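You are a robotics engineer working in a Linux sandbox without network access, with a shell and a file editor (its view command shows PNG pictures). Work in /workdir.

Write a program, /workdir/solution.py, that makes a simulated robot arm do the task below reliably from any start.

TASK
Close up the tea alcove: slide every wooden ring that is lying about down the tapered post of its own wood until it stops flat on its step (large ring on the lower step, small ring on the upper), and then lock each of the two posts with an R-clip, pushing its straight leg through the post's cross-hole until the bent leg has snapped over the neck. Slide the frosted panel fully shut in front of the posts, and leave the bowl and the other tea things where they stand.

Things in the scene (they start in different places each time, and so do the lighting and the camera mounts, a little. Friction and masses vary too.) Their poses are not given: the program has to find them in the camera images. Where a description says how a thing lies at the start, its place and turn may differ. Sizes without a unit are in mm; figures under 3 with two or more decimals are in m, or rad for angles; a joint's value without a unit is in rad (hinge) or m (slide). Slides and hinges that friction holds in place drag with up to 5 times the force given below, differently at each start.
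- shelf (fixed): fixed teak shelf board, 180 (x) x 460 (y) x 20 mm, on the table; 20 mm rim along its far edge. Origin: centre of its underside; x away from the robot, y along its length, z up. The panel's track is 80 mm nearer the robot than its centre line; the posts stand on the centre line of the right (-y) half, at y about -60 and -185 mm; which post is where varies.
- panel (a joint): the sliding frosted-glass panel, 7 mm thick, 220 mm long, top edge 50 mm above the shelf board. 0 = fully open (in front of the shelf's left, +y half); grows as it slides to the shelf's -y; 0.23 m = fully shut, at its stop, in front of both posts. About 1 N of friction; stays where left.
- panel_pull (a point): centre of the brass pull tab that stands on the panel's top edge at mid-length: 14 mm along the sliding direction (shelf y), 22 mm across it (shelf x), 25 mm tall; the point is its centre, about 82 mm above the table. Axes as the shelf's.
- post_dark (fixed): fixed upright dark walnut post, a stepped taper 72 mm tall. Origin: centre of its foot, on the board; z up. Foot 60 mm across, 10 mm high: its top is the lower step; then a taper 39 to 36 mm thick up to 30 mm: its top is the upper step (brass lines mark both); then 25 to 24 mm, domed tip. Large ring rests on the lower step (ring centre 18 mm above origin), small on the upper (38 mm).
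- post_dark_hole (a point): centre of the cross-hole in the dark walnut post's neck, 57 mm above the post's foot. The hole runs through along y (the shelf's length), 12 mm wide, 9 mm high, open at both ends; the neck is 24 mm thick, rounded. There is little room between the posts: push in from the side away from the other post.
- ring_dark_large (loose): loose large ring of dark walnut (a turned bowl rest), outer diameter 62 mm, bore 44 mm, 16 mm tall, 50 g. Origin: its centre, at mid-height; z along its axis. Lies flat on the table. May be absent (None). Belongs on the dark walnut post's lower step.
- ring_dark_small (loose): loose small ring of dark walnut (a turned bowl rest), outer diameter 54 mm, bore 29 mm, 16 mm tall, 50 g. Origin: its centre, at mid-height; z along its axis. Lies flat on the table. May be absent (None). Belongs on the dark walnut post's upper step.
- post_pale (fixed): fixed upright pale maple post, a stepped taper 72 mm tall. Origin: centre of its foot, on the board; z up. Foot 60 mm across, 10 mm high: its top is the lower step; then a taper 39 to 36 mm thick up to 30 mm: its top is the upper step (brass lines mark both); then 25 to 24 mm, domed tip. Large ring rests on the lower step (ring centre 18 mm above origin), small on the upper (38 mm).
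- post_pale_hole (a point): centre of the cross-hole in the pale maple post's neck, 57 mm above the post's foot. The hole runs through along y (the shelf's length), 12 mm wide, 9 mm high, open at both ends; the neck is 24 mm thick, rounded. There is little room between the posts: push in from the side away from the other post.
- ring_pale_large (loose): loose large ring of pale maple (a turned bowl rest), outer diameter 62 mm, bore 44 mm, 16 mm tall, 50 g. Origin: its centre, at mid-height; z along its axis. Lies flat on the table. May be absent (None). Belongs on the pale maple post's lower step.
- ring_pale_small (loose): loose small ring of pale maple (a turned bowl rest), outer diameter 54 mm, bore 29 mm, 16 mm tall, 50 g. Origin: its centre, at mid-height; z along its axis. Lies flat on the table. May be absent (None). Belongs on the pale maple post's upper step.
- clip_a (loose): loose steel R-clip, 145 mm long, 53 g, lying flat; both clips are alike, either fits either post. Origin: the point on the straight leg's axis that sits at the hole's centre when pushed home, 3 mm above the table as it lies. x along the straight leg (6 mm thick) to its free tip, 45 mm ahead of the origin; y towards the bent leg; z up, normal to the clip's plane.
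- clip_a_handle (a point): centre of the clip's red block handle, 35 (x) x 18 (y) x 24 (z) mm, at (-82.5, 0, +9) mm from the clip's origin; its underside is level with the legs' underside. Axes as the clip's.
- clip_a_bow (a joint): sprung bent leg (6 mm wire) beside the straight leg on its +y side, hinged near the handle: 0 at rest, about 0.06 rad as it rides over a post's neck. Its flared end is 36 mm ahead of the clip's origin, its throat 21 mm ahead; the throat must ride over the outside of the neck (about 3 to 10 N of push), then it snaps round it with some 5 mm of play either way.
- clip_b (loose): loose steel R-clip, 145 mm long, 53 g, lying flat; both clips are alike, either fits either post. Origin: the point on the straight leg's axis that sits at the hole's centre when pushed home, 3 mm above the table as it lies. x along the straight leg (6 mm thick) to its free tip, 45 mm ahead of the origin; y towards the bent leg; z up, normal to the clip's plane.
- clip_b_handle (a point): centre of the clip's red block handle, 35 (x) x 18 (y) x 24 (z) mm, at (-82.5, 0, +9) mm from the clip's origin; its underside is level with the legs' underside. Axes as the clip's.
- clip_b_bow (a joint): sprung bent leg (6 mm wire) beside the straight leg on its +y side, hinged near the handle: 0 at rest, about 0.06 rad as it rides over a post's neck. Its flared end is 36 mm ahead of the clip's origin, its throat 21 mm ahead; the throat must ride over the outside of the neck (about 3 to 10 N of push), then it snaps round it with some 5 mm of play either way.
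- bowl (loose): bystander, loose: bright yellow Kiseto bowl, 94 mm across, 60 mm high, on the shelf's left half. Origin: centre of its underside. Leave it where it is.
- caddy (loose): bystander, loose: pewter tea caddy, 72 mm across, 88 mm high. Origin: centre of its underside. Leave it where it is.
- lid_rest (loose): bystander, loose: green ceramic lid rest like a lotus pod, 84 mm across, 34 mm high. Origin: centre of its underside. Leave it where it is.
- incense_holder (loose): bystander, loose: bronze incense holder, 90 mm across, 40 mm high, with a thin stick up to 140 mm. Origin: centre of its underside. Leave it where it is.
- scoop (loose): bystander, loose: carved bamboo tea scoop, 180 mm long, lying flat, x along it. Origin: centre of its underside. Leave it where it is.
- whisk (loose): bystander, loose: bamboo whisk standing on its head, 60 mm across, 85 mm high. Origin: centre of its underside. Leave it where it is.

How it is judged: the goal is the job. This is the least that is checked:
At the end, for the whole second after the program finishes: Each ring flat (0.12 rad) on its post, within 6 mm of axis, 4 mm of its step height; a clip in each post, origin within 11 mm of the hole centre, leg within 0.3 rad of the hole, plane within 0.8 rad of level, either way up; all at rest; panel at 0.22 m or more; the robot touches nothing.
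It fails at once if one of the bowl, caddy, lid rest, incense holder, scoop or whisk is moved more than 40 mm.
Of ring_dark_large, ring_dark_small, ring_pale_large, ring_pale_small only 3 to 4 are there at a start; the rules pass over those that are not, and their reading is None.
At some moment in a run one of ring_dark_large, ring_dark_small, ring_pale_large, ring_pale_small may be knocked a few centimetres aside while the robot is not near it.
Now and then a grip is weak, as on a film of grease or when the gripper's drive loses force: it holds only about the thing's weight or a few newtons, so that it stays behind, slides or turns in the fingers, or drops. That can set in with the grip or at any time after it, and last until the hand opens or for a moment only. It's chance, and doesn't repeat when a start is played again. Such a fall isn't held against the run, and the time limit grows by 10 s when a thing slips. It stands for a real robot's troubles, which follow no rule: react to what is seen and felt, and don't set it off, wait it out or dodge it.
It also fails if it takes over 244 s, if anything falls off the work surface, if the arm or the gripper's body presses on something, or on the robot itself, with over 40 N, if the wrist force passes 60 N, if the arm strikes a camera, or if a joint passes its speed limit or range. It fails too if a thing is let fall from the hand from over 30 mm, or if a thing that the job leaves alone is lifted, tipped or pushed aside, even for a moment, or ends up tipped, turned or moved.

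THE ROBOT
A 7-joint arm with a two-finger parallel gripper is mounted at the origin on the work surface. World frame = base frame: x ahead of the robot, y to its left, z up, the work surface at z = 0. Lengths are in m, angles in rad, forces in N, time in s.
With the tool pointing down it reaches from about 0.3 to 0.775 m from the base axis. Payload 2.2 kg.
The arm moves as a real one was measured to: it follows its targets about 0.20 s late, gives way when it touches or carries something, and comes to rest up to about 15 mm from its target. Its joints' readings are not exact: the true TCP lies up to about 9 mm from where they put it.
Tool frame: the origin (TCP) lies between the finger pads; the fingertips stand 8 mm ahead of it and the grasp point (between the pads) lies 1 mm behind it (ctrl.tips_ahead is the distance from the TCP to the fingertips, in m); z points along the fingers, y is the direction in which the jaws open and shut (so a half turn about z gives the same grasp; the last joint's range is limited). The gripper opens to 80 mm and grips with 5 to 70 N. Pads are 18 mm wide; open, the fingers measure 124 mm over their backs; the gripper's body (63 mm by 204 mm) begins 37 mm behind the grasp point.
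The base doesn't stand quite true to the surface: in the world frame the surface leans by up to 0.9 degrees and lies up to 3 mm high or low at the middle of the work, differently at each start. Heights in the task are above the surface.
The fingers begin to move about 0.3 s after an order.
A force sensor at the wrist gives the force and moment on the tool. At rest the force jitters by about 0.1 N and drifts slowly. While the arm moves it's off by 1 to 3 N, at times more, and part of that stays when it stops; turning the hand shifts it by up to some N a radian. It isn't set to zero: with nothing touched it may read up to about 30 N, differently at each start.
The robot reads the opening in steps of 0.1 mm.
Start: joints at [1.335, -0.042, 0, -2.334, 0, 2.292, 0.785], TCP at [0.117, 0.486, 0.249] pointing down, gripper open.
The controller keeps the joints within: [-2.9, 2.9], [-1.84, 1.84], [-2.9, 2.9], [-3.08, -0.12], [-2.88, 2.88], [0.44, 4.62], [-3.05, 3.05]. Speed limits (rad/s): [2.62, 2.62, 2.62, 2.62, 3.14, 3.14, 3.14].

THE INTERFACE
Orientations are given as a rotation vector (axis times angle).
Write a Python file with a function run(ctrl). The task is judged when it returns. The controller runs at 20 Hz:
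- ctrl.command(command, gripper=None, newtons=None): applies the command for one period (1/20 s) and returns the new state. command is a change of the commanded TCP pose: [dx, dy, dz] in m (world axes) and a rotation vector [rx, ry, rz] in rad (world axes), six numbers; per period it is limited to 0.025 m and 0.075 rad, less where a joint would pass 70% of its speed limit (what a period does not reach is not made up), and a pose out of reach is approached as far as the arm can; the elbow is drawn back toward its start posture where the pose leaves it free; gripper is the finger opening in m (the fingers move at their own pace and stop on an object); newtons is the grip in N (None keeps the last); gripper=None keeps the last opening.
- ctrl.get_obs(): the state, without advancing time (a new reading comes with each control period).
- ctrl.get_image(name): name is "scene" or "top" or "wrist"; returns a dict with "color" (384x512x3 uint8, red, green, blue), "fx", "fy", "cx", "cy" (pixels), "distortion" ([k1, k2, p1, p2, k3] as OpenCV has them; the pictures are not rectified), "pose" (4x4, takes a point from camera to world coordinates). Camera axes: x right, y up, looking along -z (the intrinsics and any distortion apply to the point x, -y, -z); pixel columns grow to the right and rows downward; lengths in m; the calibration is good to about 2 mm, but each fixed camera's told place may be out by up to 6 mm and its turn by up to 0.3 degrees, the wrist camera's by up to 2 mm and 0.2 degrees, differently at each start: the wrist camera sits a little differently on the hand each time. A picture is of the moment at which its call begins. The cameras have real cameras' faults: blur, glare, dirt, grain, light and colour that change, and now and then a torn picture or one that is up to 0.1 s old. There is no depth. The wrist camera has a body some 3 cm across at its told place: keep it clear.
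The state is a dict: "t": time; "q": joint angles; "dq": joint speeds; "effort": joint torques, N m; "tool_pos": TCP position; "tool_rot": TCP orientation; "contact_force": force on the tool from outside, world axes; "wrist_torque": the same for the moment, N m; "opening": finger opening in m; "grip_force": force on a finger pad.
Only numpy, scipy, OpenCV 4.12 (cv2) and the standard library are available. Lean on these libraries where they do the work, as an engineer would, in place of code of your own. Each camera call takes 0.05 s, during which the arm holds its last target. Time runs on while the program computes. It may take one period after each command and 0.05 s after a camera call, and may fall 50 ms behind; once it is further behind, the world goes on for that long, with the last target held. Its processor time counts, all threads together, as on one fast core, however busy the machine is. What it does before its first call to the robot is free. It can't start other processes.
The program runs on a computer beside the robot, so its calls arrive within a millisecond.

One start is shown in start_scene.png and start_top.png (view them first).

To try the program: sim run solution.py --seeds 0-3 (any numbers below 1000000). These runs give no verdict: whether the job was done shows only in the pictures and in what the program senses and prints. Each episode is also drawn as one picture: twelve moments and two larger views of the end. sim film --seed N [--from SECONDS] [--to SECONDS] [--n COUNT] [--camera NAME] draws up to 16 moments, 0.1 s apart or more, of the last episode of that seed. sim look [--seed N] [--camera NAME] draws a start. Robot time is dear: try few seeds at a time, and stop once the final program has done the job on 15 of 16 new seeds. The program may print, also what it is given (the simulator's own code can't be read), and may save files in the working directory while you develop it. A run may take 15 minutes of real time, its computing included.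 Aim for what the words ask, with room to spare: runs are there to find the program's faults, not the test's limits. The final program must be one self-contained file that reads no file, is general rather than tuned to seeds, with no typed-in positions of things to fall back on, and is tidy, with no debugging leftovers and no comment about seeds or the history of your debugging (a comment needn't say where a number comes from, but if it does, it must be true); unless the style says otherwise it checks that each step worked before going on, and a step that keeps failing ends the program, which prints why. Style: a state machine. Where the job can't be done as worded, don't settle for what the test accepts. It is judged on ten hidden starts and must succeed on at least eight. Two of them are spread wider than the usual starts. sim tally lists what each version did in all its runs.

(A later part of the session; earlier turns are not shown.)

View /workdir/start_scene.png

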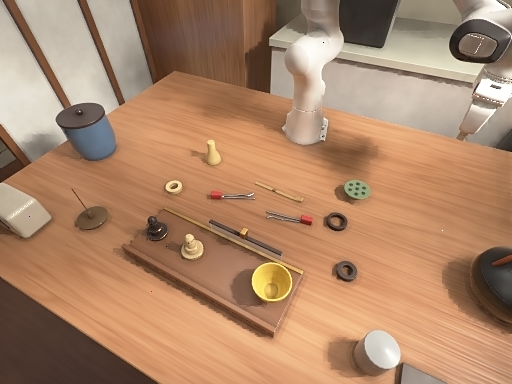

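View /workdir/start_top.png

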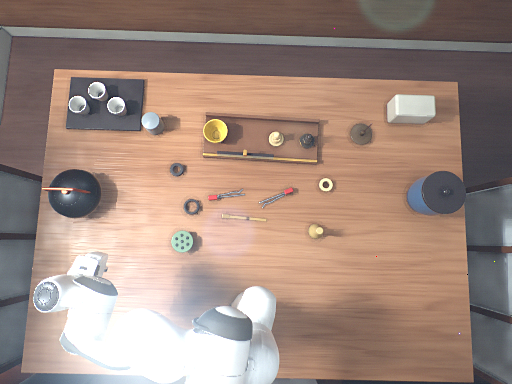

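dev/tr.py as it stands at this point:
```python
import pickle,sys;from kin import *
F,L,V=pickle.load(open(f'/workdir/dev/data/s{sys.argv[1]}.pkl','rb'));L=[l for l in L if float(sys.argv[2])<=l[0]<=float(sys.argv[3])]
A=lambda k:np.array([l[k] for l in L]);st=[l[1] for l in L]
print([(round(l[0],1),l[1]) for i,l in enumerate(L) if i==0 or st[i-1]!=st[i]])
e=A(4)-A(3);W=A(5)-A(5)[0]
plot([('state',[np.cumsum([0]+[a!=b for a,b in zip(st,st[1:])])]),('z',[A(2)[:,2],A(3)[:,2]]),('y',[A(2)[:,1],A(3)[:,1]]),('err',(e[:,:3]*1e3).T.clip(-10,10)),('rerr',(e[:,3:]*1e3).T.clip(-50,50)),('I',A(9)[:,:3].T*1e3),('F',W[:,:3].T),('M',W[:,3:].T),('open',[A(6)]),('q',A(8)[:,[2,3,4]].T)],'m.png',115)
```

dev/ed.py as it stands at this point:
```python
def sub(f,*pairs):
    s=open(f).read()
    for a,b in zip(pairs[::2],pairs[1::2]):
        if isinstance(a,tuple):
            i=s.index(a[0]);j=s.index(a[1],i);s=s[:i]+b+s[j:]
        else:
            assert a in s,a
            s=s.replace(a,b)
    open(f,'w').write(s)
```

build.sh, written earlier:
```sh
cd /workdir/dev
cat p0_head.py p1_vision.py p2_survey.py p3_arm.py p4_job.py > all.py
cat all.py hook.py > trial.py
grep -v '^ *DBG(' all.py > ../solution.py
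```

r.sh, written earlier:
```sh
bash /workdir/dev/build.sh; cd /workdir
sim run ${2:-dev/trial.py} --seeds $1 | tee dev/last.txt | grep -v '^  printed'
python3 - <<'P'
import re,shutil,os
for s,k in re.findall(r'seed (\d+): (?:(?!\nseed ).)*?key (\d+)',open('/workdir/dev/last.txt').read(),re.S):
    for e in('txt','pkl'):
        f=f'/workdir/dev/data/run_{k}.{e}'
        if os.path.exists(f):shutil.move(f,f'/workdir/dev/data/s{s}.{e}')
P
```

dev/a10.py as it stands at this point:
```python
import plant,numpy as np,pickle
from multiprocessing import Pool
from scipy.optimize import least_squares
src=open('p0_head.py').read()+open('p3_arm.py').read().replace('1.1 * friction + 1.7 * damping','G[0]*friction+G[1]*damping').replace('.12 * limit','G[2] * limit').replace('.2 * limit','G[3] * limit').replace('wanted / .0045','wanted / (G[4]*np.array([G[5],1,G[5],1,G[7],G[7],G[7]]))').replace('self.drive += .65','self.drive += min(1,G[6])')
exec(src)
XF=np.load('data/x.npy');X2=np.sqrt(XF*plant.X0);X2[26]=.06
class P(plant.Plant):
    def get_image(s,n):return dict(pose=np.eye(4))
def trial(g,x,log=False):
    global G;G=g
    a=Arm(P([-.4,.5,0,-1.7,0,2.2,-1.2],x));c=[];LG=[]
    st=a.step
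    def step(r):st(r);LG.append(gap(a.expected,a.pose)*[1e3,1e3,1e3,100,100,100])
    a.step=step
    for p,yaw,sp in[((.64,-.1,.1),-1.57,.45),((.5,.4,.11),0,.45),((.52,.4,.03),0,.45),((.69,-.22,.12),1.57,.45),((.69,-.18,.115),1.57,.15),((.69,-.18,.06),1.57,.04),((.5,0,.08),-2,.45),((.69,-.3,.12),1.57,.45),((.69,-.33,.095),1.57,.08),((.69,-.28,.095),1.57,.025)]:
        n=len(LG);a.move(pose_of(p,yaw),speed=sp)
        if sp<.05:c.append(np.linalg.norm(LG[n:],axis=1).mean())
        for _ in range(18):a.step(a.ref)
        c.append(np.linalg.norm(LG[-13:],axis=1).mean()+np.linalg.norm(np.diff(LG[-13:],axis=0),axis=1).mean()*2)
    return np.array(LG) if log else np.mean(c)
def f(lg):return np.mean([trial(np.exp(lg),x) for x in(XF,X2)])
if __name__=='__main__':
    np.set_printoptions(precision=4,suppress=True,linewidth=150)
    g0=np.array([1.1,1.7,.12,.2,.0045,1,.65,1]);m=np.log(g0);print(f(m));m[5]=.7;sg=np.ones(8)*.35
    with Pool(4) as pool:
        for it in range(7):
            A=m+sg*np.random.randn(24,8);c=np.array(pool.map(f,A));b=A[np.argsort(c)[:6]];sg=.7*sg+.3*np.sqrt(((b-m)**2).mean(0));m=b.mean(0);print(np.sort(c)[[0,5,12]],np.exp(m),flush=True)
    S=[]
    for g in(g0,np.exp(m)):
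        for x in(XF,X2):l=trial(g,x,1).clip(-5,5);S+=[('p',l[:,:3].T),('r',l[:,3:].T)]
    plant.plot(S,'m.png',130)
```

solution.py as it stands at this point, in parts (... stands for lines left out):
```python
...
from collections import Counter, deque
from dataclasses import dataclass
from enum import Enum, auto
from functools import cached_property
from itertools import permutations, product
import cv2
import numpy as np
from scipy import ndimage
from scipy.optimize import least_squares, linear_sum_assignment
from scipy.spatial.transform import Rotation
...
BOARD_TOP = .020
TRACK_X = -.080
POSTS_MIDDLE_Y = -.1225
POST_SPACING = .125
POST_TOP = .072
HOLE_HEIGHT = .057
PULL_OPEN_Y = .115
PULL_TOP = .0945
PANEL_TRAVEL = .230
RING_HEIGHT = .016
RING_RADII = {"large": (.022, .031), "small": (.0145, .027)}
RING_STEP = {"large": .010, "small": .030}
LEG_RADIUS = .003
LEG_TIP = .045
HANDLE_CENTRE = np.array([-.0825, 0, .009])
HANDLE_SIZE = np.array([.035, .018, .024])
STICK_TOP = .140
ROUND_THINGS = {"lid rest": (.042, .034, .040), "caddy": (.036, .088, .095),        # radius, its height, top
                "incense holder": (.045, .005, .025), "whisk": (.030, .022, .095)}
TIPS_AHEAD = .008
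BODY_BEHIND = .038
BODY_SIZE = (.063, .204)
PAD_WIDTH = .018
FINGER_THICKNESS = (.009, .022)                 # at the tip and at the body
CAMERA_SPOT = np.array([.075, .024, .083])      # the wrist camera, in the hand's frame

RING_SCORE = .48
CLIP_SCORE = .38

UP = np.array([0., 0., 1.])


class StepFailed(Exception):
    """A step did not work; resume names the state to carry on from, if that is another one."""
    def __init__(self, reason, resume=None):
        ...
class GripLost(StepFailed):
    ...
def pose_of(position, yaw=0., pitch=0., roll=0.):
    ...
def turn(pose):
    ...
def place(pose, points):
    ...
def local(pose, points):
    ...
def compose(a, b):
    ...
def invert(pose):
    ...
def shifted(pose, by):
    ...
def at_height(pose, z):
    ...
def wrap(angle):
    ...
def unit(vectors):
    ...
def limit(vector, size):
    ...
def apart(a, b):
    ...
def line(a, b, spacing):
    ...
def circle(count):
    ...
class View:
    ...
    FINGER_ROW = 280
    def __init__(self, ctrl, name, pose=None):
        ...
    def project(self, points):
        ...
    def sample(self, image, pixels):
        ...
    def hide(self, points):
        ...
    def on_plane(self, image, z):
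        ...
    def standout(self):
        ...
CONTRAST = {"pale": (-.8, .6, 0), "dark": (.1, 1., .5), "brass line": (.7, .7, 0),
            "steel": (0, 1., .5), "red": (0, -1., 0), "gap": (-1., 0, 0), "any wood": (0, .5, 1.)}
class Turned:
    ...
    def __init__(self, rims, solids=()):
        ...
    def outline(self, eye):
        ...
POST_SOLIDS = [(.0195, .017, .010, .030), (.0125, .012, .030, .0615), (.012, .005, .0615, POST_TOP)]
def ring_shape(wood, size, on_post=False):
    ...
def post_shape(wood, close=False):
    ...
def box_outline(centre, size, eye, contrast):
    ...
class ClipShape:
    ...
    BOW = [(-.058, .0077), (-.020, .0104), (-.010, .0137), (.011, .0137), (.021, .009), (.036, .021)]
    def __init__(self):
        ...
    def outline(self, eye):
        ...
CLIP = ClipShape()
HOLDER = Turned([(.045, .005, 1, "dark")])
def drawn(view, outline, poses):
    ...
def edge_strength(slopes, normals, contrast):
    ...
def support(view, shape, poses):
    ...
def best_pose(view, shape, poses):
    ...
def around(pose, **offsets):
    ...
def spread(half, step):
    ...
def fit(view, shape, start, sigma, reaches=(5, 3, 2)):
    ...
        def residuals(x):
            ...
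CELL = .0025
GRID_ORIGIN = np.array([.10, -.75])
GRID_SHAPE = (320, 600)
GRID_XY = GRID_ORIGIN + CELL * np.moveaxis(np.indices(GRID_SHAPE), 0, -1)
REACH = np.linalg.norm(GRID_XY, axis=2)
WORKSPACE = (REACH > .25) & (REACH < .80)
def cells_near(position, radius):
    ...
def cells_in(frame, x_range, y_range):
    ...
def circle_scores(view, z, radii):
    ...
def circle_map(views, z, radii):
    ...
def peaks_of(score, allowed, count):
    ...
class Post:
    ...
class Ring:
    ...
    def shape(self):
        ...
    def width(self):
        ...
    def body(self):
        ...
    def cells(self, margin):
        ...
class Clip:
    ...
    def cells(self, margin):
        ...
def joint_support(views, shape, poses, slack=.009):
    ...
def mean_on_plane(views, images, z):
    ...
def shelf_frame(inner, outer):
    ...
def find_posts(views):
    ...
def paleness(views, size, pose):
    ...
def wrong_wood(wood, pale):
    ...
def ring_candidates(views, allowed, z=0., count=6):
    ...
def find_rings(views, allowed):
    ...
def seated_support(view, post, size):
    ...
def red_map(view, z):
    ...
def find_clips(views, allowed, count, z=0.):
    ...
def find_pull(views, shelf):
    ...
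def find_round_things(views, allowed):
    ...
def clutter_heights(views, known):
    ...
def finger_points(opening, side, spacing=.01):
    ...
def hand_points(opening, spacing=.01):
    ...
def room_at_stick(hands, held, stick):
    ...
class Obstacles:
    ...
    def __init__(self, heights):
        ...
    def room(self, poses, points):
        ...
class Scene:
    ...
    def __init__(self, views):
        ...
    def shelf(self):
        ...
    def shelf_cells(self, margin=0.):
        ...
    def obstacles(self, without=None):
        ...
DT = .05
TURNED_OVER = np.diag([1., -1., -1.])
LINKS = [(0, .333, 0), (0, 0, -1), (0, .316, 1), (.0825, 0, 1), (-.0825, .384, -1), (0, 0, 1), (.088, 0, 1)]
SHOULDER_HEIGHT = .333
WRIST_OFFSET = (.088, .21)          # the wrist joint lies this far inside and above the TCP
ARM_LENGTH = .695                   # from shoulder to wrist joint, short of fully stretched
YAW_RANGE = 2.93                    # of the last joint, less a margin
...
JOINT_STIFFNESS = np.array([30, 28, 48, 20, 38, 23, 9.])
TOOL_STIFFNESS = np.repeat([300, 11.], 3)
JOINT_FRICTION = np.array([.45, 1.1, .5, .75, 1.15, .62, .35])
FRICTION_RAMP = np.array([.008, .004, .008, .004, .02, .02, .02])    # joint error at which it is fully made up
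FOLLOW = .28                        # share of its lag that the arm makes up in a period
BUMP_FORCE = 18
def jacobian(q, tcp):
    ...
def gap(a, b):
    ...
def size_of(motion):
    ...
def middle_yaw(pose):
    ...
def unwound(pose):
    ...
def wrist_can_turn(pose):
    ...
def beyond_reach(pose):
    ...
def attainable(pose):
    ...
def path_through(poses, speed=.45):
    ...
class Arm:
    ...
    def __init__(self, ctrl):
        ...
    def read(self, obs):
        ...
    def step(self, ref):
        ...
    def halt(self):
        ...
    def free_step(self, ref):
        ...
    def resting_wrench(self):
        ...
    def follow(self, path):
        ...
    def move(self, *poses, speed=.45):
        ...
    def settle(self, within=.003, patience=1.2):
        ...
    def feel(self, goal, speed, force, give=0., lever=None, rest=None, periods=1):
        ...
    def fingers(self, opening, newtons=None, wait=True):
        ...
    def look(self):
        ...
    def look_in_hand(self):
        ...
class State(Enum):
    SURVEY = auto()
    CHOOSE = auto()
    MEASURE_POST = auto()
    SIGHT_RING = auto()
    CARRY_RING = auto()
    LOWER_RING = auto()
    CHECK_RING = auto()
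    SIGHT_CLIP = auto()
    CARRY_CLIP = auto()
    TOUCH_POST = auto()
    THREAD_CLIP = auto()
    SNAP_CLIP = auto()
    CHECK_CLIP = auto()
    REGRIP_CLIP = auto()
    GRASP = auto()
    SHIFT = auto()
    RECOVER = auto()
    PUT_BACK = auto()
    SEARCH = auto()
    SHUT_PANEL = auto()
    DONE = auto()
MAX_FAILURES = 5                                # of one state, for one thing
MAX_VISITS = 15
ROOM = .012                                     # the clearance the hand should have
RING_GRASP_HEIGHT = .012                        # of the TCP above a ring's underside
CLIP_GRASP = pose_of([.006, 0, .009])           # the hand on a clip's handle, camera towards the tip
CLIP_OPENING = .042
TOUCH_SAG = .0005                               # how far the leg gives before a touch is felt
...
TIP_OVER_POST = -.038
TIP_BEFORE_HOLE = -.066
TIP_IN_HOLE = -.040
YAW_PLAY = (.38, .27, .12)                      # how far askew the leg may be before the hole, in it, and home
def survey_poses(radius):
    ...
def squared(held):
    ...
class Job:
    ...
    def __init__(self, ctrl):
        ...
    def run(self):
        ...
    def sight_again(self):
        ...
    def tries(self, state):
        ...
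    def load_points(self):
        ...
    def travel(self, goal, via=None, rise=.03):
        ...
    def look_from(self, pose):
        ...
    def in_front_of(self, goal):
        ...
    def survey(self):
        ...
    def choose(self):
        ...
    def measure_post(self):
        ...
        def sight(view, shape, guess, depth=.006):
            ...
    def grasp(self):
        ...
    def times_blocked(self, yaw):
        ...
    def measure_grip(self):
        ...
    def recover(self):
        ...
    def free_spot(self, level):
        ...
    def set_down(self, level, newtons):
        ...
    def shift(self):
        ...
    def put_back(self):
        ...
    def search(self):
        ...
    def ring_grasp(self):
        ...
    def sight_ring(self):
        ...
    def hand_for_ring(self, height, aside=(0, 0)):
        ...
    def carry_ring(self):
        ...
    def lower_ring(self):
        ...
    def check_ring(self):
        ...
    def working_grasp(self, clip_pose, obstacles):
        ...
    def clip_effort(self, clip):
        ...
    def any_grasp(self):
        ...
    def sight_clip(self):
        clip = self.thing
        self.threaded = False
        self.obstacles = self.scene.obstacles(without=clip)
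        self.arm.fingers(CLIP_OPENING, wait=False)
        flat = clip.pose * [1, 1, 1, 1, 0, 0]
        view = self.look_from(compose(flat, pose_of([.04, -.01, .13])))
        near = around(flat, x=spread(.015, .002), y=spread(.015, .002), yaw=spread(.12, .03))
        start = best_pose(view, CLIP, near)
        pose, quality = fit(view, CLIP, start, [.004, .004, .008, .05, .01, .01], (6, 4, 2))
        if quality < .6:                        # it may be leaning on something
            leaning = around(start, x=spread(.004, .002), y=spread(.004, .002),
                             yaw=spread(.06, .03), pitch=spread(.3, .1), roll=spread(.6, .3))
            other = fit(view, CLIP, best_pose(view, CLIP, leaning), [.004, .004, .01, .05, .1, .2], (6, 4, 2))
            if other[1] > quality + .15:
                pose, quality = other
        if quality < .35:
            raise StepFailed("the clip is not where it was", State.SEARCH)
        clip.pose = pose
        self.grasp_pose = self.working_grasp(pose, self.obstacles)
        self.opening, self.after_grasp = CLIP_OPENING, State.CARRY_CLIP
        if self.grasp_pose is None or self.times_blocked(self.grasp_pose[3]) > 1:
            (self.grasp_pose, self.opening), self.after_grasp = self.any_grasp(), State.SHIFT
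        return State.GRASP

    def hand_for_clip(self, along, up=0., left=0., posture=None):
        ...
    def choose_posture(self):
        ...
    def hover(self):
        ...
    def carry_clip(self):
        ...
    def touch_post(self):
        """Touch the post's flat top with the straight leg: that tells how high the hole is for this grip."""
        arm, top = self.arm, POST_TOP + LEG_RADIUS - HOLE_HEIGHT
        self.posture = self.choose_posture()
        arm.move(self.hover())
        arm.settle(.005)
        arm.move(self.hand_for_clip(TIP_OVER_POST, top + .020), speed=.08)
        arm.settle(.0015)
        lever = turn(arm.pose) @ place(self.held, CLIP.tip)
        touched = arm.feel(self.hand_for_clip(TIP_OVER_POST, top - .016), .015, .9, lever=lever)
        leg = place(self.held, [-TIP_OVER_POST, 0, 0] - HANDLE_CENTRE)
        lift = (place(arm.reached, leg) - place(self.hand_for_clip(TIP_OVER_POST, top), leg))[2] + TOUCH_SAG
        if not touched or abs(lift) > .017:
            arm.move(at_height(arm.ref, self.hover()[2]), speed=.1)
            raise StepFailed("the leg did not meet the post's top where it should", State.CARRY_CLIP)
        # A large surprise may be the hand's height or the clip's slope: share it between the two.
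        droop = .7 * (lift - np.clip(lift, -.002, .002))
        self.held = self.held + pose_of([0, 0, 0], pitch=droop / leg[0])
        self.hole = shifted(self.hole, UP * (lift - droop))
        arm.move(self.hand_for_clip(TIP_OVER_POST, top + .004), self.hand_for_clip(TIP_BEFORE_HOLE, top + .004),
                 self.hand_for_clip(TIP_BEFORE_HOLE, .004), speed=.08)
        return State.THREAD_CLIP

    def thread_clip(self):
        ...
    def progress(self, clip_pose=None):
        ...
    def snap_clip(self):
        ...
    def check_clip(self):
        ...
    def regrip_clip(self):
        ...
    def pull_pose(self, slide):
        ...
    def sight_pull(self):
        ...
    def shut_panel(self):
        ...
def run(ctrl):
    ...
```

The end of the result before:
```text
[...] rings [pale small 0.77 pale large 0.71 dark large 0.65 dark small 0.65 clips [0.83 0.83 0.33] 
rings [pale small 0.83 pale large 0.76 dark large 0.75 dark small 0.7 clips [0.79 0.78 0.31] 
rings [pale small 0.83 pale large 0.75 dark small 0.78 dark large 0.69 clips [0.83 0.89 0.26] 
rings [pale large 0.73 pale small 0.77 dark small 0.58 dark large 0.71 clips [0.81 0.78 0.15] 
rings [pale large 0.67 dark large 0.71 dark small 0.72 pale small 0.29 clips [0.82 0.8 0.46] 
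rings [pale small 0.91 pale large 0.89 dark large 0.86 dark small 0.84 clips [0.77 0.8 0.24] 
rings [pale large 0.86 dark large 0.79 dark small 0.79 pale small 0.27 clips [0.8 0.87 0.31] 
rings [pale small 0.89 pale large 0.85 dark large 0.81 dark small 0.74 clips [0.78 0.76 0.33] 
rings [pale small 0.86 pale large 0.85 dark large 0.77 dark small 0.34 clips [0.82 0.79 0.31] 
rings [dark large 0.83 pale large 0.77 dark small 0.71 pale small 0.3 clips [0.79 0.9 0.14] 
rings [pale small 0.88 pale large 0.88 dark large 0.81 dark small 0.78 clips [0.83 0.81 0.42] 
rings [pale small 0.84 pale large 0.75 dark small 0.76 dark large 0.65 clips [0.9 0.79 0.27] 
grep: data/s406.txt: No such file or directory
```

```bash
cd /workdir/dev; bash r.sh 404; grep -E "^holder|posture|lift|thread|snap|check clip" data/s404.txt | cut -c1-150
```

```text
seed 404: ran (140.24 s, 4.19 s of it while the program computed)
  peaks (forces smoothed over 0.04 s; joint_speed as a share of its limit): {'wrist_N': 13.4, 'joint_speed': 0.54}
    key 25174
    73.5 s, CARRY_CLIP: the clip has shifted in the fingers
    Done after 138.9 s: rings seated, posts locked, panel shut.
seed 404 drawn, picture: /workdir/pics/film_111_404.png
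1 run
holder 0.6139 0.6834 [-0.0213 -0.142 ] [-0.0225 -0.14  ]
posture 0.2886 [0. 0. 0.] (0.0, 0.288555325473558, array([0., 0., 0.])) [ 0.2666 -0.0241 -0.02  ]
posture 0.2886 [0. 0. 0.] (0.0, 0.28855532547355794, array([0., 0., 0.])) [ 0.2666 -0.0241 -0.02  ]
posture 0.2886 [0. 0. 0.] (0.0, 0.288555325473558, array([0., 0., 0.])) [ 0.2666 -0.0241 -0.02  ]
hole lift True 0.0034
thread 0 -0.0388 [ 0.0062 -0.0007  0.0593]
snap 0.0014
check clip [ 0.0013  0.0024 -0.0011] [ 0.     -0.1787 -0.4071] 0.787
posture 0.0043 [-0.38   0.045 -0.3  ] (0.021436765072553127, -0.00786122231939243, array([0., 0., 0.])) [-0.1416  0.0241 -0.02  ]
posture 0.0043 [-0.38   0.045 -0.3  ] (0.021084493242564076, -0.007285619866330351, array([0., 0., 0.])) [-0.1416  0.0241 -0.02  ]
hole lift True 0.014
thread 0 -0.0395 [ 0.0037 -0.0011  0.0617]
snap 0.0002
check clip [-0.0026  0.0033  0.0008] [ 0.044  -0.1565 -0.4436] 0.7176
```

```bash
cd /workdir/dev; export OMP_NUM_THREADS=1 OPENBLAS_NUM_THREADS=1; grep "^post " data/s404.txt; tail -32 data/s404.txt | cut -c1-120; T=$(grep "STATE TOUCH_POST" data/s404.txt | tail -1 | awk '{print $3}'); python3 tr.py 404 $(python3 -c "print($T-3,$T+11)")
```

View /workdir/m.png

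```text
post pale [ 0.6799 -0.2563  0.0234] [-0.0026  0.0062  0.0034] 0.6963
post dark [ 0.6775 -0.1313  0.0264] [-0.005   0.0062  0.0064] 0.5071
thread 0 -0.0388 [ 0.0062 -0.0007  0.0593]
STATE SNAP_CLIP 98.7
snap 0.0014
STATE CHECK_CLIP 101.0
check clip [ 0.0013  0.0024 -0.0011] [ 0.     -0.1787 -0.4071] 0.787
STATE CHOOSE 102.3
STATE SIGHT_CLIP 102.3
clip [ 0.5355  0.1167  0.012   2.6062  0.0013 -0.0022] [-0.007   0.0092  0.      0.0262  0.0013 -0.0022] 0.9186
STATE GRASP 107.5
higher 0.0036 0.0131
grasped 0.0175 [-0.0064 -0.0006 -0.0081 -0.0002  0.0005 -0.0004]
STATE CARRY_CLIP 111.8
posture 0.0043 [-0.38   0.045 -0.3  ] (0.021436765072553127, -0.00786122231939243, array([0., 0., 0.])) [-0.1416  0.0241
grip [-0.0039 -0.0002 -0.0084  0.0075  0.     -0.    ] 0.7632
grip [-0.0041 -0.0004 -0.0088  0.0093  0.0021 -0.    ] 0.6703
grip far [-0.0052 -0.0009 -0.0111  0.0043  0.0724  0.0004] 0.7926
STATE TOUCH_POST 115.8
posture 0.0043 [-0.38   0.045 -0.3  ] (0.021084493242564076, -0.007285619866330351, array([0., 0., 0.])) [-0.1416  0.024
hole lift True 0.014
STATE THREAD_CLIP 119.3
grip [-0.0044 -0.0005 -0.009   0.0065  0.0775  0.0005] 0.7916
thread 0 -0.0395 [ 0.0037 -0.0011  0.0617]
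STATE SNAP_CLIP 123.2
snap 0.0002
STATE CHECK_CLIP 125.7
check clip [-0.0026  0.0033  0.0008] [ 0.044  -0.1565 -0.4436] 0.7176
STATE CHOOSE 127.5
STATE SHUT_PANEL 127.5
pull 0.053 0.287
panel True 0.2281
pull 0.231 0.3671
!! Done after 138.9 s: rings seated, posts locked, panel shut.
[(112.8, 'CARRY_CLIP'), (116.2, 'TOUCH_POST'), (119.4, 'THREAD_CLIP'), (123.3, 'SNAP_CLIP'), (125.8, 'CHECK_CLIP')]
```

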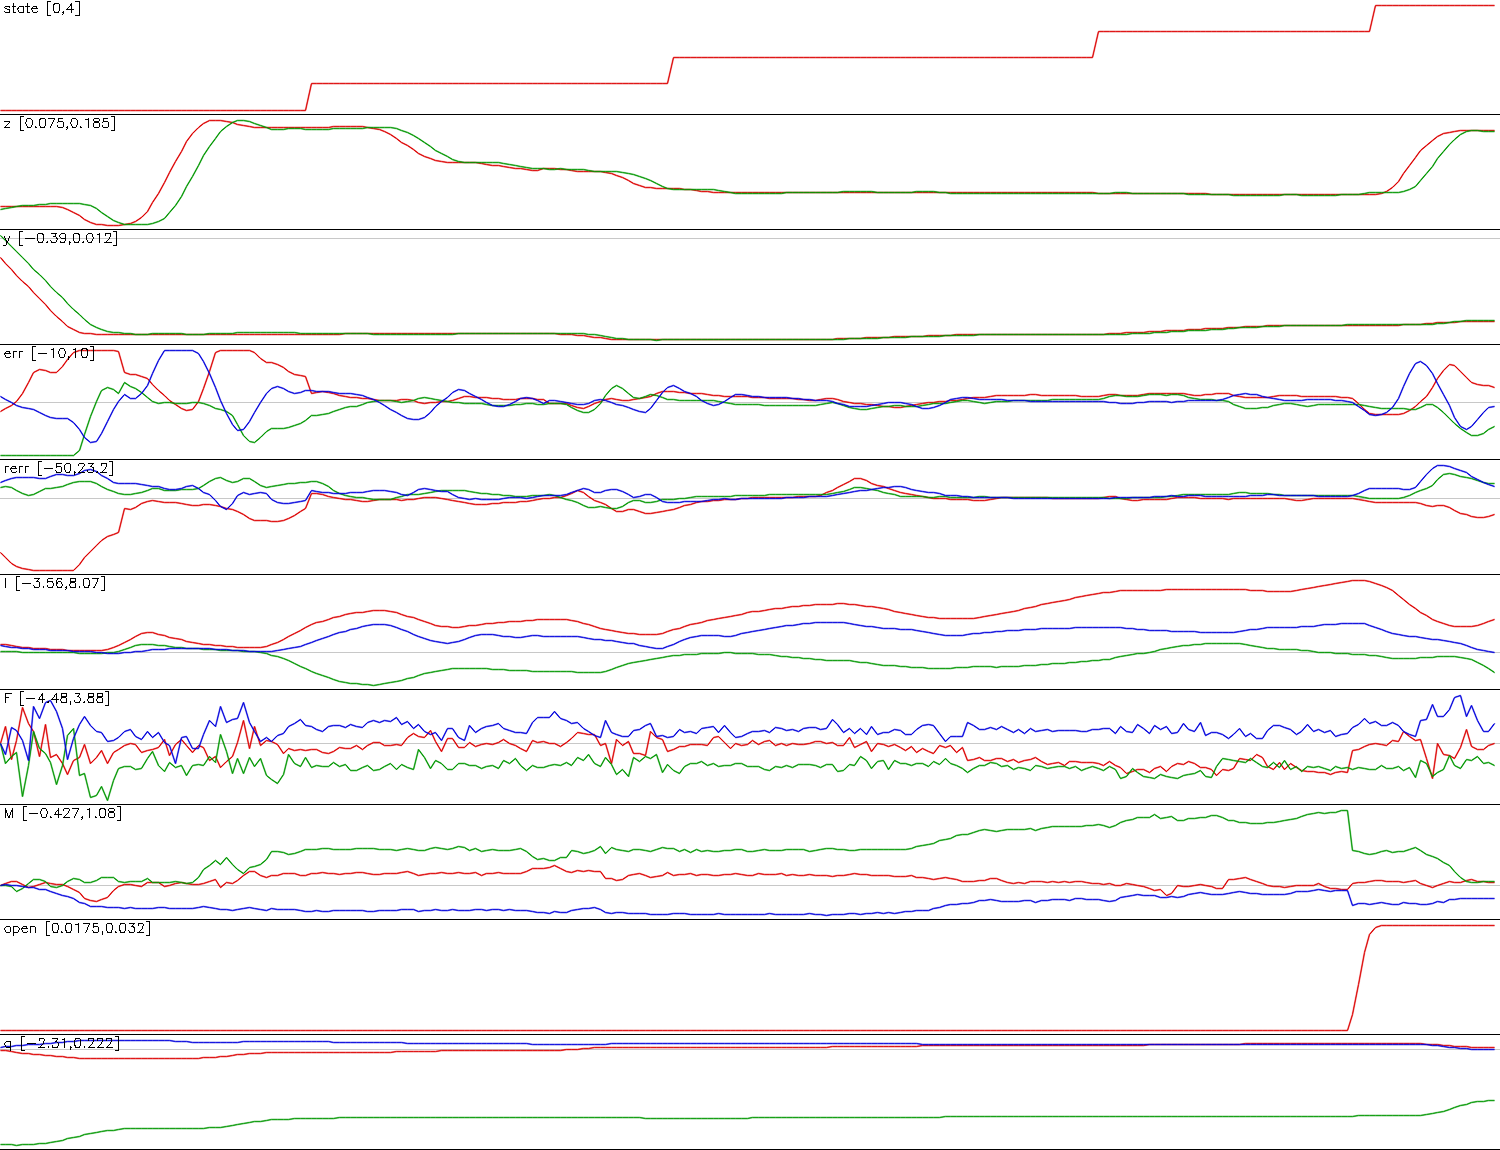

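```bash
cd /workdir/dev; python3 - <<'P'
from ed import sub
sub('p4_job.py',
'''            raise StepFailed("the leg did not meet the post's top where it should", State.CARRY_CLIP)''',
'''            resume = State.PUT_BACK if touched or self.tries(State.TOUCH_POST) % 2 else State.CARRY_CLIP
            raise StepFailed("the leg did not meet the post's top where it should", resume)''')
P
bash build.sh; cd ..; awk 'length>120{print FILENAME":"FNR": "$0}' solution.py; grep -n -i -E "dbg|seed|open\(|pickle" solution.py; sed -n '/^# -* the job/,/^    # -* rings/p' solution.py; md5sum solution.py
```

```text
# ------------------------------------------------------------------ the job

class State(Enum):
    SURVEY = auto()
    CHOOSE = auto()
    MEASURE_POST = auto()
    SIGHT_RING = auto()
    CARRY_RING = auto()
    LOWER_RING = auto()
    CHECK_RING = auto()
    SIGHT_CLIP = auto()
    CARRY_CLIP = auto()
    TOUCH_POST = auto()
    THREAD_CLIP = auto()
    SNAP_CLIP = auto()
    CHECK_CLIP = auto()
    REGRIP_CLIP = auto()
    GRASP = auto()
    SHIFT = auto()
    RECOVER = auto()
    PUT_BACK = auto()
    SEARCH = auto()
    SHUT_PANEL = auto()
    DONE = auto()


MAX_FAILURES = 5                                # of one state, for one thing
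MAX_VISITS = 15
ROOM = .012                                     # the clearance the hand should have
RING_GRASP_HEIGHT = .012                        # of the TCP above a ring's underside
CLIP_GRASP = pose_of([.006, 0, .009])           # the hand on a clip's handle, camera towards the tip
CLIP_OPENING = .042
TOUCH_SAG = .0005                               # how far the leg gives before a touch is felt
# Where the clip's origin is along the hole, counted from home.
TIP_OVER_POST = -.038
TIP_BEFORE_HOLE = -.066
TIP_IN_HOLE = -.040
YAW_PLAY = (.38, .27, .12)                      # how far askew the leg may be before the hole, in it, and home


def survey_poses(radius):
    """High wrist-camera views that sweep the arm's reach from left to right."""
    return [pose_of([radius + .04 * (y == 0), y, .38], 0, -.27) for y in (.33, 0, -.33)]


def squared(held):
    """The pose in the hand after the least turn that lays a box's nearest face flat on a pad."""
    axes = turn(held)
    nearest = axes[:, abs(axes[1]).argmax()]
    nudge = Rotation.align_vectors([0, np.sign(nearest[1]), 0], nearest)[0]
    return pose_of(held[:3], *(nudge * Rotation.from_matrix(axes)).as_euler("ZYX"))


class Job:
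    """Each state is the method of the same name; it returns the next state or raises StepFailed."""

    def __init__(self, ctrl):
        self.ctrl, self.arm = ctrl, Arm(ctrl)
        self.scene = None
        self.thing = self.post = None           # the ring or clip being dealt with, and where it goes
        self.obstacles = None                   # everything but that thing
        self.grasp_pose = self.opening = self.after_grasp = None
        self.held = None                        # the thing's pose in the hand's frame
        self.posture = None                     # the clip's angles to the hole
        self.hole = None                        # the hole's pose, corrected by touch for the present grip
        self.threaded = False
        self.blocked_yaws = []                  # at which a finger has landed on something
        self.failures = Counter()

    def run(self):
        state, visits = State.SURVEY, Counter()
        while state is not State.DONE:
            visits[state, self.thing] += 1
            if visits[state, self.thing] > MAX_VISITS:
                print(f"Giving up: the job keeps coming back to {state.name} without getting any further.")
                return
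            try:
                state = getattr(self, state.name.lower())()
            except StepFailed as failure:
                print(f"{self.arm.obs['t']:.1f} s, {state.name}: {failure}")
                self.failures[state, self.thing] += 1
                if self.failures[state, self.thing] >= MAX_FAILURES:
                    print(f"Giving up: {state.name} keeps failing ({failure}).")
                    return
                state = State.RECOVER if isinstance(failure, GripLost) else failure.resume or state
        print(f"Done after {self.arm.obs['t']:.1f} s: rings seated, posts locked, panel shut.")

    @property
    def sight_again(self):
        return State.SIGHT_RING if isinstance(self.thing, Ring) else State.SIGHT_CLIP

    def tries(self, state):
        return self.failures[state, self.thing]

    # -------------------------------------------------------------- getting about

    def load_points(self):
        points = hand_points(max(self.arm.opening, self.arm.order[0] or 0), .015)
        return np.vstack([points, place(self.held, self.thing.body)]) if self.arm.held_width else points

    def travel(self, goal, via=None, rise=.03):
        """Go to the goal by the lowest path that keeps clear of everything."""
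        start, goal, points = self.arm.ref, unwound(goal), self.load_points()
        stops = [start, goal] if via is None else [start, unwound(via), goal]
        at_ends = self.obstacles.room([start, goal], points) - .002
        for height in min(start[2], goal[2]) + rise + np.array([0, .02, .04, .06, .08, .11, .15, .2]):
            path = path_through([start, *[at_height(stop, max(stop[2], height)) for stop in stops], goal])
            from_ends = np.linalg.norm((path[:, None] - [start, goal]) * [1, 1, 0, .1, 0, 0], axis=2)
            needed = np.minimum(ROOM + .008, (at_ends + .2 * from_ends).min(1))
            if (self.obstacles.room(path, points) >= needed).all():
                break
        self.arm.follow(path)

    def look_from(self, pose):
        """A wrist view from this pose, or from as little above it as is clear."""
        poses = np.array([attainable(raised) for raised in around(pose, z=np.arange(0, .16, .01))])
        clear = self.obstacles.room(poses, self.load_points()) > ROOM
        self.travel(poses[clear.argmax() if clear.any() else -1], rise=.03 if self.arm.ref[2] < .06 else 0)
        return self.arm.look()

    def in_front_of(self, goal):
        """A low waypoint off the shelf, so that a load spends little time above it; None if not needed."""
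        shelf = self.scene.shelf
        if local(shelf, self.arm.ref[:3])[0] > -.10 and apart(self.arm.ref, goal) < .2:
            return None
        return pose_of(place(shelf, [-.17, local(shelf, goal[:3])[1], 0]), goal[3])

    # -------------------------------------------------------------- planning the work

    def survey(self):
        views = [View(self.ctrl, name) for name in ("top", "scene")]
        poses = survey_poses(.47 + .03 * self.tries(State.SURVEY))
        for pose in poses if self.arm.pose[1] > 0 else poses[::-1]:
            self.arm.move(pose)
            self.arm.settle(.006)
            views.append(View(self.ctrl, "wrist"))
        self.scene = Scene(views)
        return State.CHOOSE

    def choose(self):
        """All rings first, the large before the small; then the clips; then the panel."""
        scene, self.thing, self.threaded, self.blocked_yaws = self.scene, None, False, []
        self.obstacles = scene.obstacles()
        for self.post in (scene.outer, scene.inner):
            if not self.post.measured:
                return State.MEASURE_POST
            rings = sorted((ring for ring in scene.rings if ring.wood == self.post.wood), key=lambda r: -r.width)
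            if rings:
                self.thing = rings[0]
                return State.SIGHT_RING
        for self.post in (scene.inner, scene.outer):
            if not self.post.locked:
                self.thing = min(scene.clips, key=self.clip_effort)
                return State.SIGHT_CLIP
        return State.SHUT_PANEL

    def measure_post(self):
        """Look from low down, with the hand turned as it will be when it works there.  If the
        incense holder stands behind the post, first get both into one picture."""
        post, scene = self.post, self.scene
        shape = post_shape(post.wood, close=True)

        def sight(view, shape, guess, depth=.006):
            start = best_pose(view, shape, around(guess, x=spread(.016, .001), y=spread(.016, .001)))
            near = around(start, x=spread(.002, .001), y=spread(.002, .001), z=spread(1.5 * depth, .003))
            return fit(view, shape, best_pose(view, shape, near), [.004, .004, depth, 0, 0, 0])

        to_holder, holder = None, pose_of([*scene.things["incense holder"], 0])
        behind, aside, _ = local(post.pose, holder[:3])
        if -.21 < behind < 0 and abs(aside) < .14:
            view = self.look_from(compose(post.pose, pose_of([-.055, -CAMERA_SPOT[1], .2], pitch=.1)))
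            seen, post_quality = sight(view, shape, post.pose)
            holder, quality = sight(view, HOLDER, at_height(holder, seen[2] - BOARD_TOP), depth=.0005)
            to_holder = (holder - seen)[:2] if min(quality, post_quality) > .35 else None
        back = .052 + .01 * self.tries(State.MEASURE_POST)
        view = self.look_from(compose(post.pose, pose_of([-back, -CAMERA_SPOT[1], .075])))
        pose, quality = sight(view, shape, post.pose)
        if quality < .42 - .035 * self.tries(State.MEASURE_POST):
            raise StepFailed(f"the {post.wood} post is not clearly seen")
        post.pose, post.measured = pose, True
        if to_holder is not None:
            scene.things["incense holder"] = pose[:2] + to_holder
        if all(p.measured for p in scene.posts):
            yaw = scene.shelf[3]
            scene.inner.pose[3], scene.outer.pose[3] = yaw - np.pi / 2, yaw + np.pi / 2
        return State.CARRY_RING if self.arm.held_width else State.CHOOSE

    # -------------------------------------------------------------- taking hold, and mishaps

    def grasp(self):
        """Come down round the thing, touch the surface to learn its height, rise a little and close."""
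        arm, thing, grasp = self.arm, self.thing, self.grasp_pose
        perched = isinstance(thing, Ring) and apart(thing.pose, self.post.pose) < .03
        arm.fingers(self.opening, wait=False)
        self.travel(shifted(grasp, UP * .018), rise=.02)
        arm.settle()
        if perched:
            arm.feel(grasp, .03, 4)
        else:
            floor = place(thing.pose, thing.body)[:, 2].min()
            if abs(wrap(grasp[3] - thing.pose[3]) % np.pi - np.pi / 2) < .5 and isinstance(thing, Clip):
                floor += 2 * LEG_RADIUS                 # one finger comes down on the legs
            slack = place(grasp, hand_points(self.opening))[:, 2].min() - floor
            arm.feel(shifted(grasp, -UP * (slack + .014)), .028, 4)
            higher = arm.reached[2] + slack - grasp[2]
            if higher > .0125:
                self.blocked_yaws.append(grasp[3])
                arm.move(shifted(arm.ref, UP * .03))
                raise StepFailed("a finger landed on something", self.sight_again)
            thing.pose = shifted(thing.pose, UP * higher)
            arm.move(shifted(grasp, UP * higher), speed=.1)
            arm.settle(.0015, .4)
        arm.fingers(0, 40 if isinstance(thing, Ring) else 60)
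        widths = HANDLE_SIZE[:2] if isinstance(thing, Clip) and self.after_grasp is State.SHIFT else [thing.width]
        excess = min((arm.opening - width for width in widths), key=abs)
        if abs(excess) > .004:
            closed = arm.opening
            arm.fingers(self.opening)
            raise StepFailed(f"the fingers closed to {closed * 1000:.0f} mm", self.sight_again)
        arm.held_width = arm.opening
        self.held = compose(invert(arm.pose), thing.pose)
        self.held[1] = 0                        # the jaws centre it
        if isinstance(thing, Ring):
            axis = turn(self.held) @ UP
            self.held[3:] = 0, np.arctan2(axis[0], axis[2]), 0
        elif excess < .0003:                    # they have also turned it square
            self.held = squared(self.held)
        if perched:
            arm.move(at_height(arm.ref, self.post.pose[2] + POST_TOP + .025), speed=.06)
        return self.after_grasp

    def times_blocked(self, yaw):
        return sum(abs(np.sin(yaw - blocked)) < .5 for blocked in self.blocked_yaws)

    def measure_grip(self):
        """Update how the thing sits in the fingers; returns whether that is fit to work with."""
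        view, is_ring = self.arm.look_in_hand(), isinstance(self.thing, Ring)
        shape = ring_shape("any wood", self.thing.size) if is_ring else CLIP    # glare can make a dark ring bright
        if is_ring:
            sigma = [.004, .002, .0015, 0, .02, .003]
            near = around(self.held, x=spread(.008, .001), y=spread(.003, .001), z=spread(.004, .002))
        else:
            sigma = [.004, .002, .0007, .015, .01, .005]
            yaws = np.r_[spread(.02, .01), -self.held[3]]
            near = around(self.held, x=spread(.008, .001), y=spread(.003, .001), yaw=yaws)
        pose, quality = fit(view, shape, best_pose(view, shape, near), sigma)
        if quality < .68:                       # it may have slid or turned between the pads
            shifts = dict(x=spread(.024, .002), z=self.held[2] + np.arange(-.012, .005, .003))
            others = [best_pose(view, shape, around(pose * [0, 1, 0, 1, 0, 0], pitch=tilts, **shifts))
                      for tilts in np.array_split(np.r_[-1:-.2:.1, -.2:.3:.05, .3:1.5:.1], 5)]
            other = max(others, key=lambda candidate: support(view, shape, candidate)[0])
            other, other_quality = fit(view, shape, other, [.004, .002, .003, .005, .06, .005], (8, 5, 3, 2))
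            if other_quality > max(quality + .15, .55):
                pose, quality = other, other_quality
        if quality < .25:
            if not is_ring:
                self.held[4] = 1.2              # out of sight, a clip must be hanging down
            return False
        self.held = pose
        if is_ring:
            return abs(pose[0]) < .012 and abs(pose[4]) < .3 and pose[2] > -.022
        return -.016 < pose[0] < .008 and abs(pose[4]) < .12 and pose[2] > -.015

    def recover(self):
        """After a slip the thing may be on its post, still between the fingertips, or lying somewhere."""
        arm, thing = self.arm, self.thing
        lost_at = compose(arm.pose, self.held)
        if self.threaded:
            return State.CHECK_CLIP
        if isinstance(thing, Ring) and apart(lost_at, self.post.pose) < .02:
            return State.CHECK_RING
        arm.halt()
        arm.fingers(0)
        if arm.opening > .004 and arm.pose[2] > thing.pose[2] + .03:
            arm.held_width = arm.opening
            self.measure_grip()
            return State.PUT_BACK
        thing.pose = lost_at
        return State.SEARCH

    def free_spot(self, level):
        """The nearest place on the table with room to put the thing down and to take it up again."""
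        thing, is_ring = self.thing, isinstance(self.thing, Ring)
        height = 0 if is_ring else HANDLE_SIZE[2] / 2
        lying = pose_of([*thing.pose[:2], np.clip(thing.pose[2], height - .008, height + .008)], thing.pose[3])
        if is_ring:
            lying[3] = self.grasp_pose[3]
        spots = around(lying, x=spread(.2, .02), y=spread(.2, .02), yaw=spread(1.2, .3))
        spots = spots[np.argsort(np.linalg.norm((spots - lying) * [1, 1, 0, .12, 0, 0], axis=1))]
        reach = np.linalg.norm(spots[:, :2], axis=1)
        spots = spots[(reach > .36) & (reach < .7) & (abs(wrap(spots[:, 3] - middle_yaw(spots))) < YAW_RANGE - .1)]
        spots = spots[self.obstacles.room(spots, thing.body[::3]) > (.025 if is_ring else .015)]
        this_hand = local(level, hand_points(self.opening, .015))
        next_hand = (hand_points(.08, .015) + UP * RING_GRASP_HEIGHT if is_ring
                     else place(CLIP_GRASP, hand_points(CLIP_OPENING, .015)))
        for spot in spots:
            if (self.obstacles.room(spot, next_hand)[0] > ROOM + .008 and self.obstacles.room(spot, this_hand)[0] > ROOM
                    and wrist_can_turn(compose(spot, invert(level)))):
                return spot
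        raise StepFailed("there is no free spot on the table")

    def set_down(self, level, newtons):
        """Lower the thing on to a free spot and let go.  level is how it will sit in the hand once it lies flat."""
        arm, spot = self.arm, self.free_spot(level)
        hand = compose(spot, invert(level))
        first = self.thing.body[place(self.held, self.thing.body)[:, 2].argmin()]       # the point that lands first
        droop = turn(hand) @ (place(level, first) - place(self.held, first))
        self.travel(shifted(hand, droop * [1, 1, droop[2] > 0] + UP * .02))
        arm.order = (0, newtons)
        arm.settle(.005)
        if not arm.feel(shifted(hand, UP * .01), .06, 9, periods=2):
            arm.feel(shifted(hand, -UP * .016), .028, 4, periods=2)
        self.thing.pose, self.blocked_yaws = spot, []
        arm.fingers(min(.08, arm.opening + .024))

    def shift(self):
        """Move a thing that is hemmed in to where it can be taken up properly."""
        self.set_down(self.held, self.arm.order[1])
        return self.sight_again

    def put_back(self):
        """Put down a thing that has shifted in the fingers; a light grip lets it level itself."""
        self.set_down(self.held * [1, 1, 1, 1, 0, 0], 5)
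        return self.sight_again

    def search(self):
        """Find a thing that is not where it was: first near there, then all over the table."""
        thing, scene, arm = self.thing, self.scene, self.arm
        arm.fingers(.08, wait=False)
        shelf, is_ring = scene.shelf_cells(), isinstance(thing, Ring)
        others = [t.cells(0) for t in scene.rings + scene.clips if type(t) is type(thing) and t is not thing]
        others += [cells_near(post.pose, .035) for post in scene.posts if is_ring]
        others += [cells_near(place(post.pose, HANDLE_CENTRE), .03) for post in scene.posts if post.locked]
        allowed = WORKSPACE & ~np.any(others, 0)
        above = pose_of([*limit(thing.pose[:2], .68), .27], arm.ref[3], -.2)
        above = compose(above, pose_of([-.06, 0, 0]))
        wide = sorted(survey_poses(.52) + survey_poses(.38), key=lambda pose: apart(pose, thing.pose))
        for pose in [above] + wide:
            views, found = [self.look_from(pose)], []
            for z, where in ((0., allowed & ~shelf), (BOARD_TOP, allowed & shelf)):
                if is_ring:
                    found += [(scores[thing.wood, thing.size] - RING_SCORE, spot)
                              for spot, scores in ring_candidates(views, where, z, 3)
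                              if max(scores, key=scores.get) == (thing.wood, thing.size)]
                else:
                    found += [(score - CLIP_SCORE, clip.pose) for score, clip in find_clips(views, where, 1, z)]
            margin, spot = max(found, key=lambda item: item[0], default=(0, None))
            if margin > 0:
                thing.pose = spot
                return self.sight_again
        if is_ring and not thing.confirmed and len(scene.rings + scene.seated) > 3:
            scene.rings.remove(thing)           # a false find of the survey
            return State.CHOOSE
        raise StepFailed("it is nowhere to be seen", State.CHECK_RING if is_ring else State.CHECK_CLIP)

    # -------------------------------------------------------------- rings
c1a3256479812b32530881dc0c7e3793  solution.py
```

```bash
cd /workdir/dev; python3 - <<'P'
from ed import sub
sub('p0_head.py','RING_SCORE = .48\nCLIP_SCORE = .38','RING_SCORE = .48                                # the least support that counts as a find\nCLIP_SCORE = .52')
sub('p4_job.py','        if quality < .35:\n            raise StepFailed("the clip is not where','        if quality < .45:\n            raise StepFailed("the clip is not where')
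P
bash r.sh 500-503 solution.py; md5sum ../solution.py
```

```text
seed 500: ran (141.48 s, 4.38 s of it while the program computed)
  peaks (forces smoothed over 0.04 s; joint_speed as a share of its limit): {'wrist_N': 12.63, 'joint_speed': 0.55}
    19.9 s, CARRY_RING: it slipped out of the fingers
    Done after 140.2 s: rings seated, posts locked, panel shut.
seed 501: ran (142.81 s, 3.86 s of it while the program computed)
  peaks (forces smoothed over 0.04 s; joint_speed as a share of its limit): {'wrist_N': 12.23, 'joint_speed': 0.56}
    Done after 141.5 s: rings seated, posts locked, panel shut.
seed 502: ran (136.57 s, 3.72 s of it while the program computed)
  peaks (forces smoothed over 0.04 s; joint_speed as a share of its limit): {'wrist_N': 14.44, 'joint_speed': 0.55}
    Done after 135.3 s: rings seated, posts locked, panel shut.
seed 503: ran (146.84 s, 3.84 s of it while the program computed)
  peaks (forces smoothed over 0.04 s; joint_speed as a share of its limit): {'wrist_N': 11.96, 'joint_speed': 0.54}
    Done after 145.5 s: rings seated, posts locked, panel shut.
seed 500 drawn, picture: /workdir/pics/film_115_500.png
seed 501 drawn, picture: /workdir/pics/film_115_501.png
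seed 502 drawn, picture: /workdir/pics/film_115_502.png
seed 503 drawn, picture: /workdir/pics/film_115_503.png
4 run
da2d3923b32fee39f366749ad3f2fb12  ../solution.py
```

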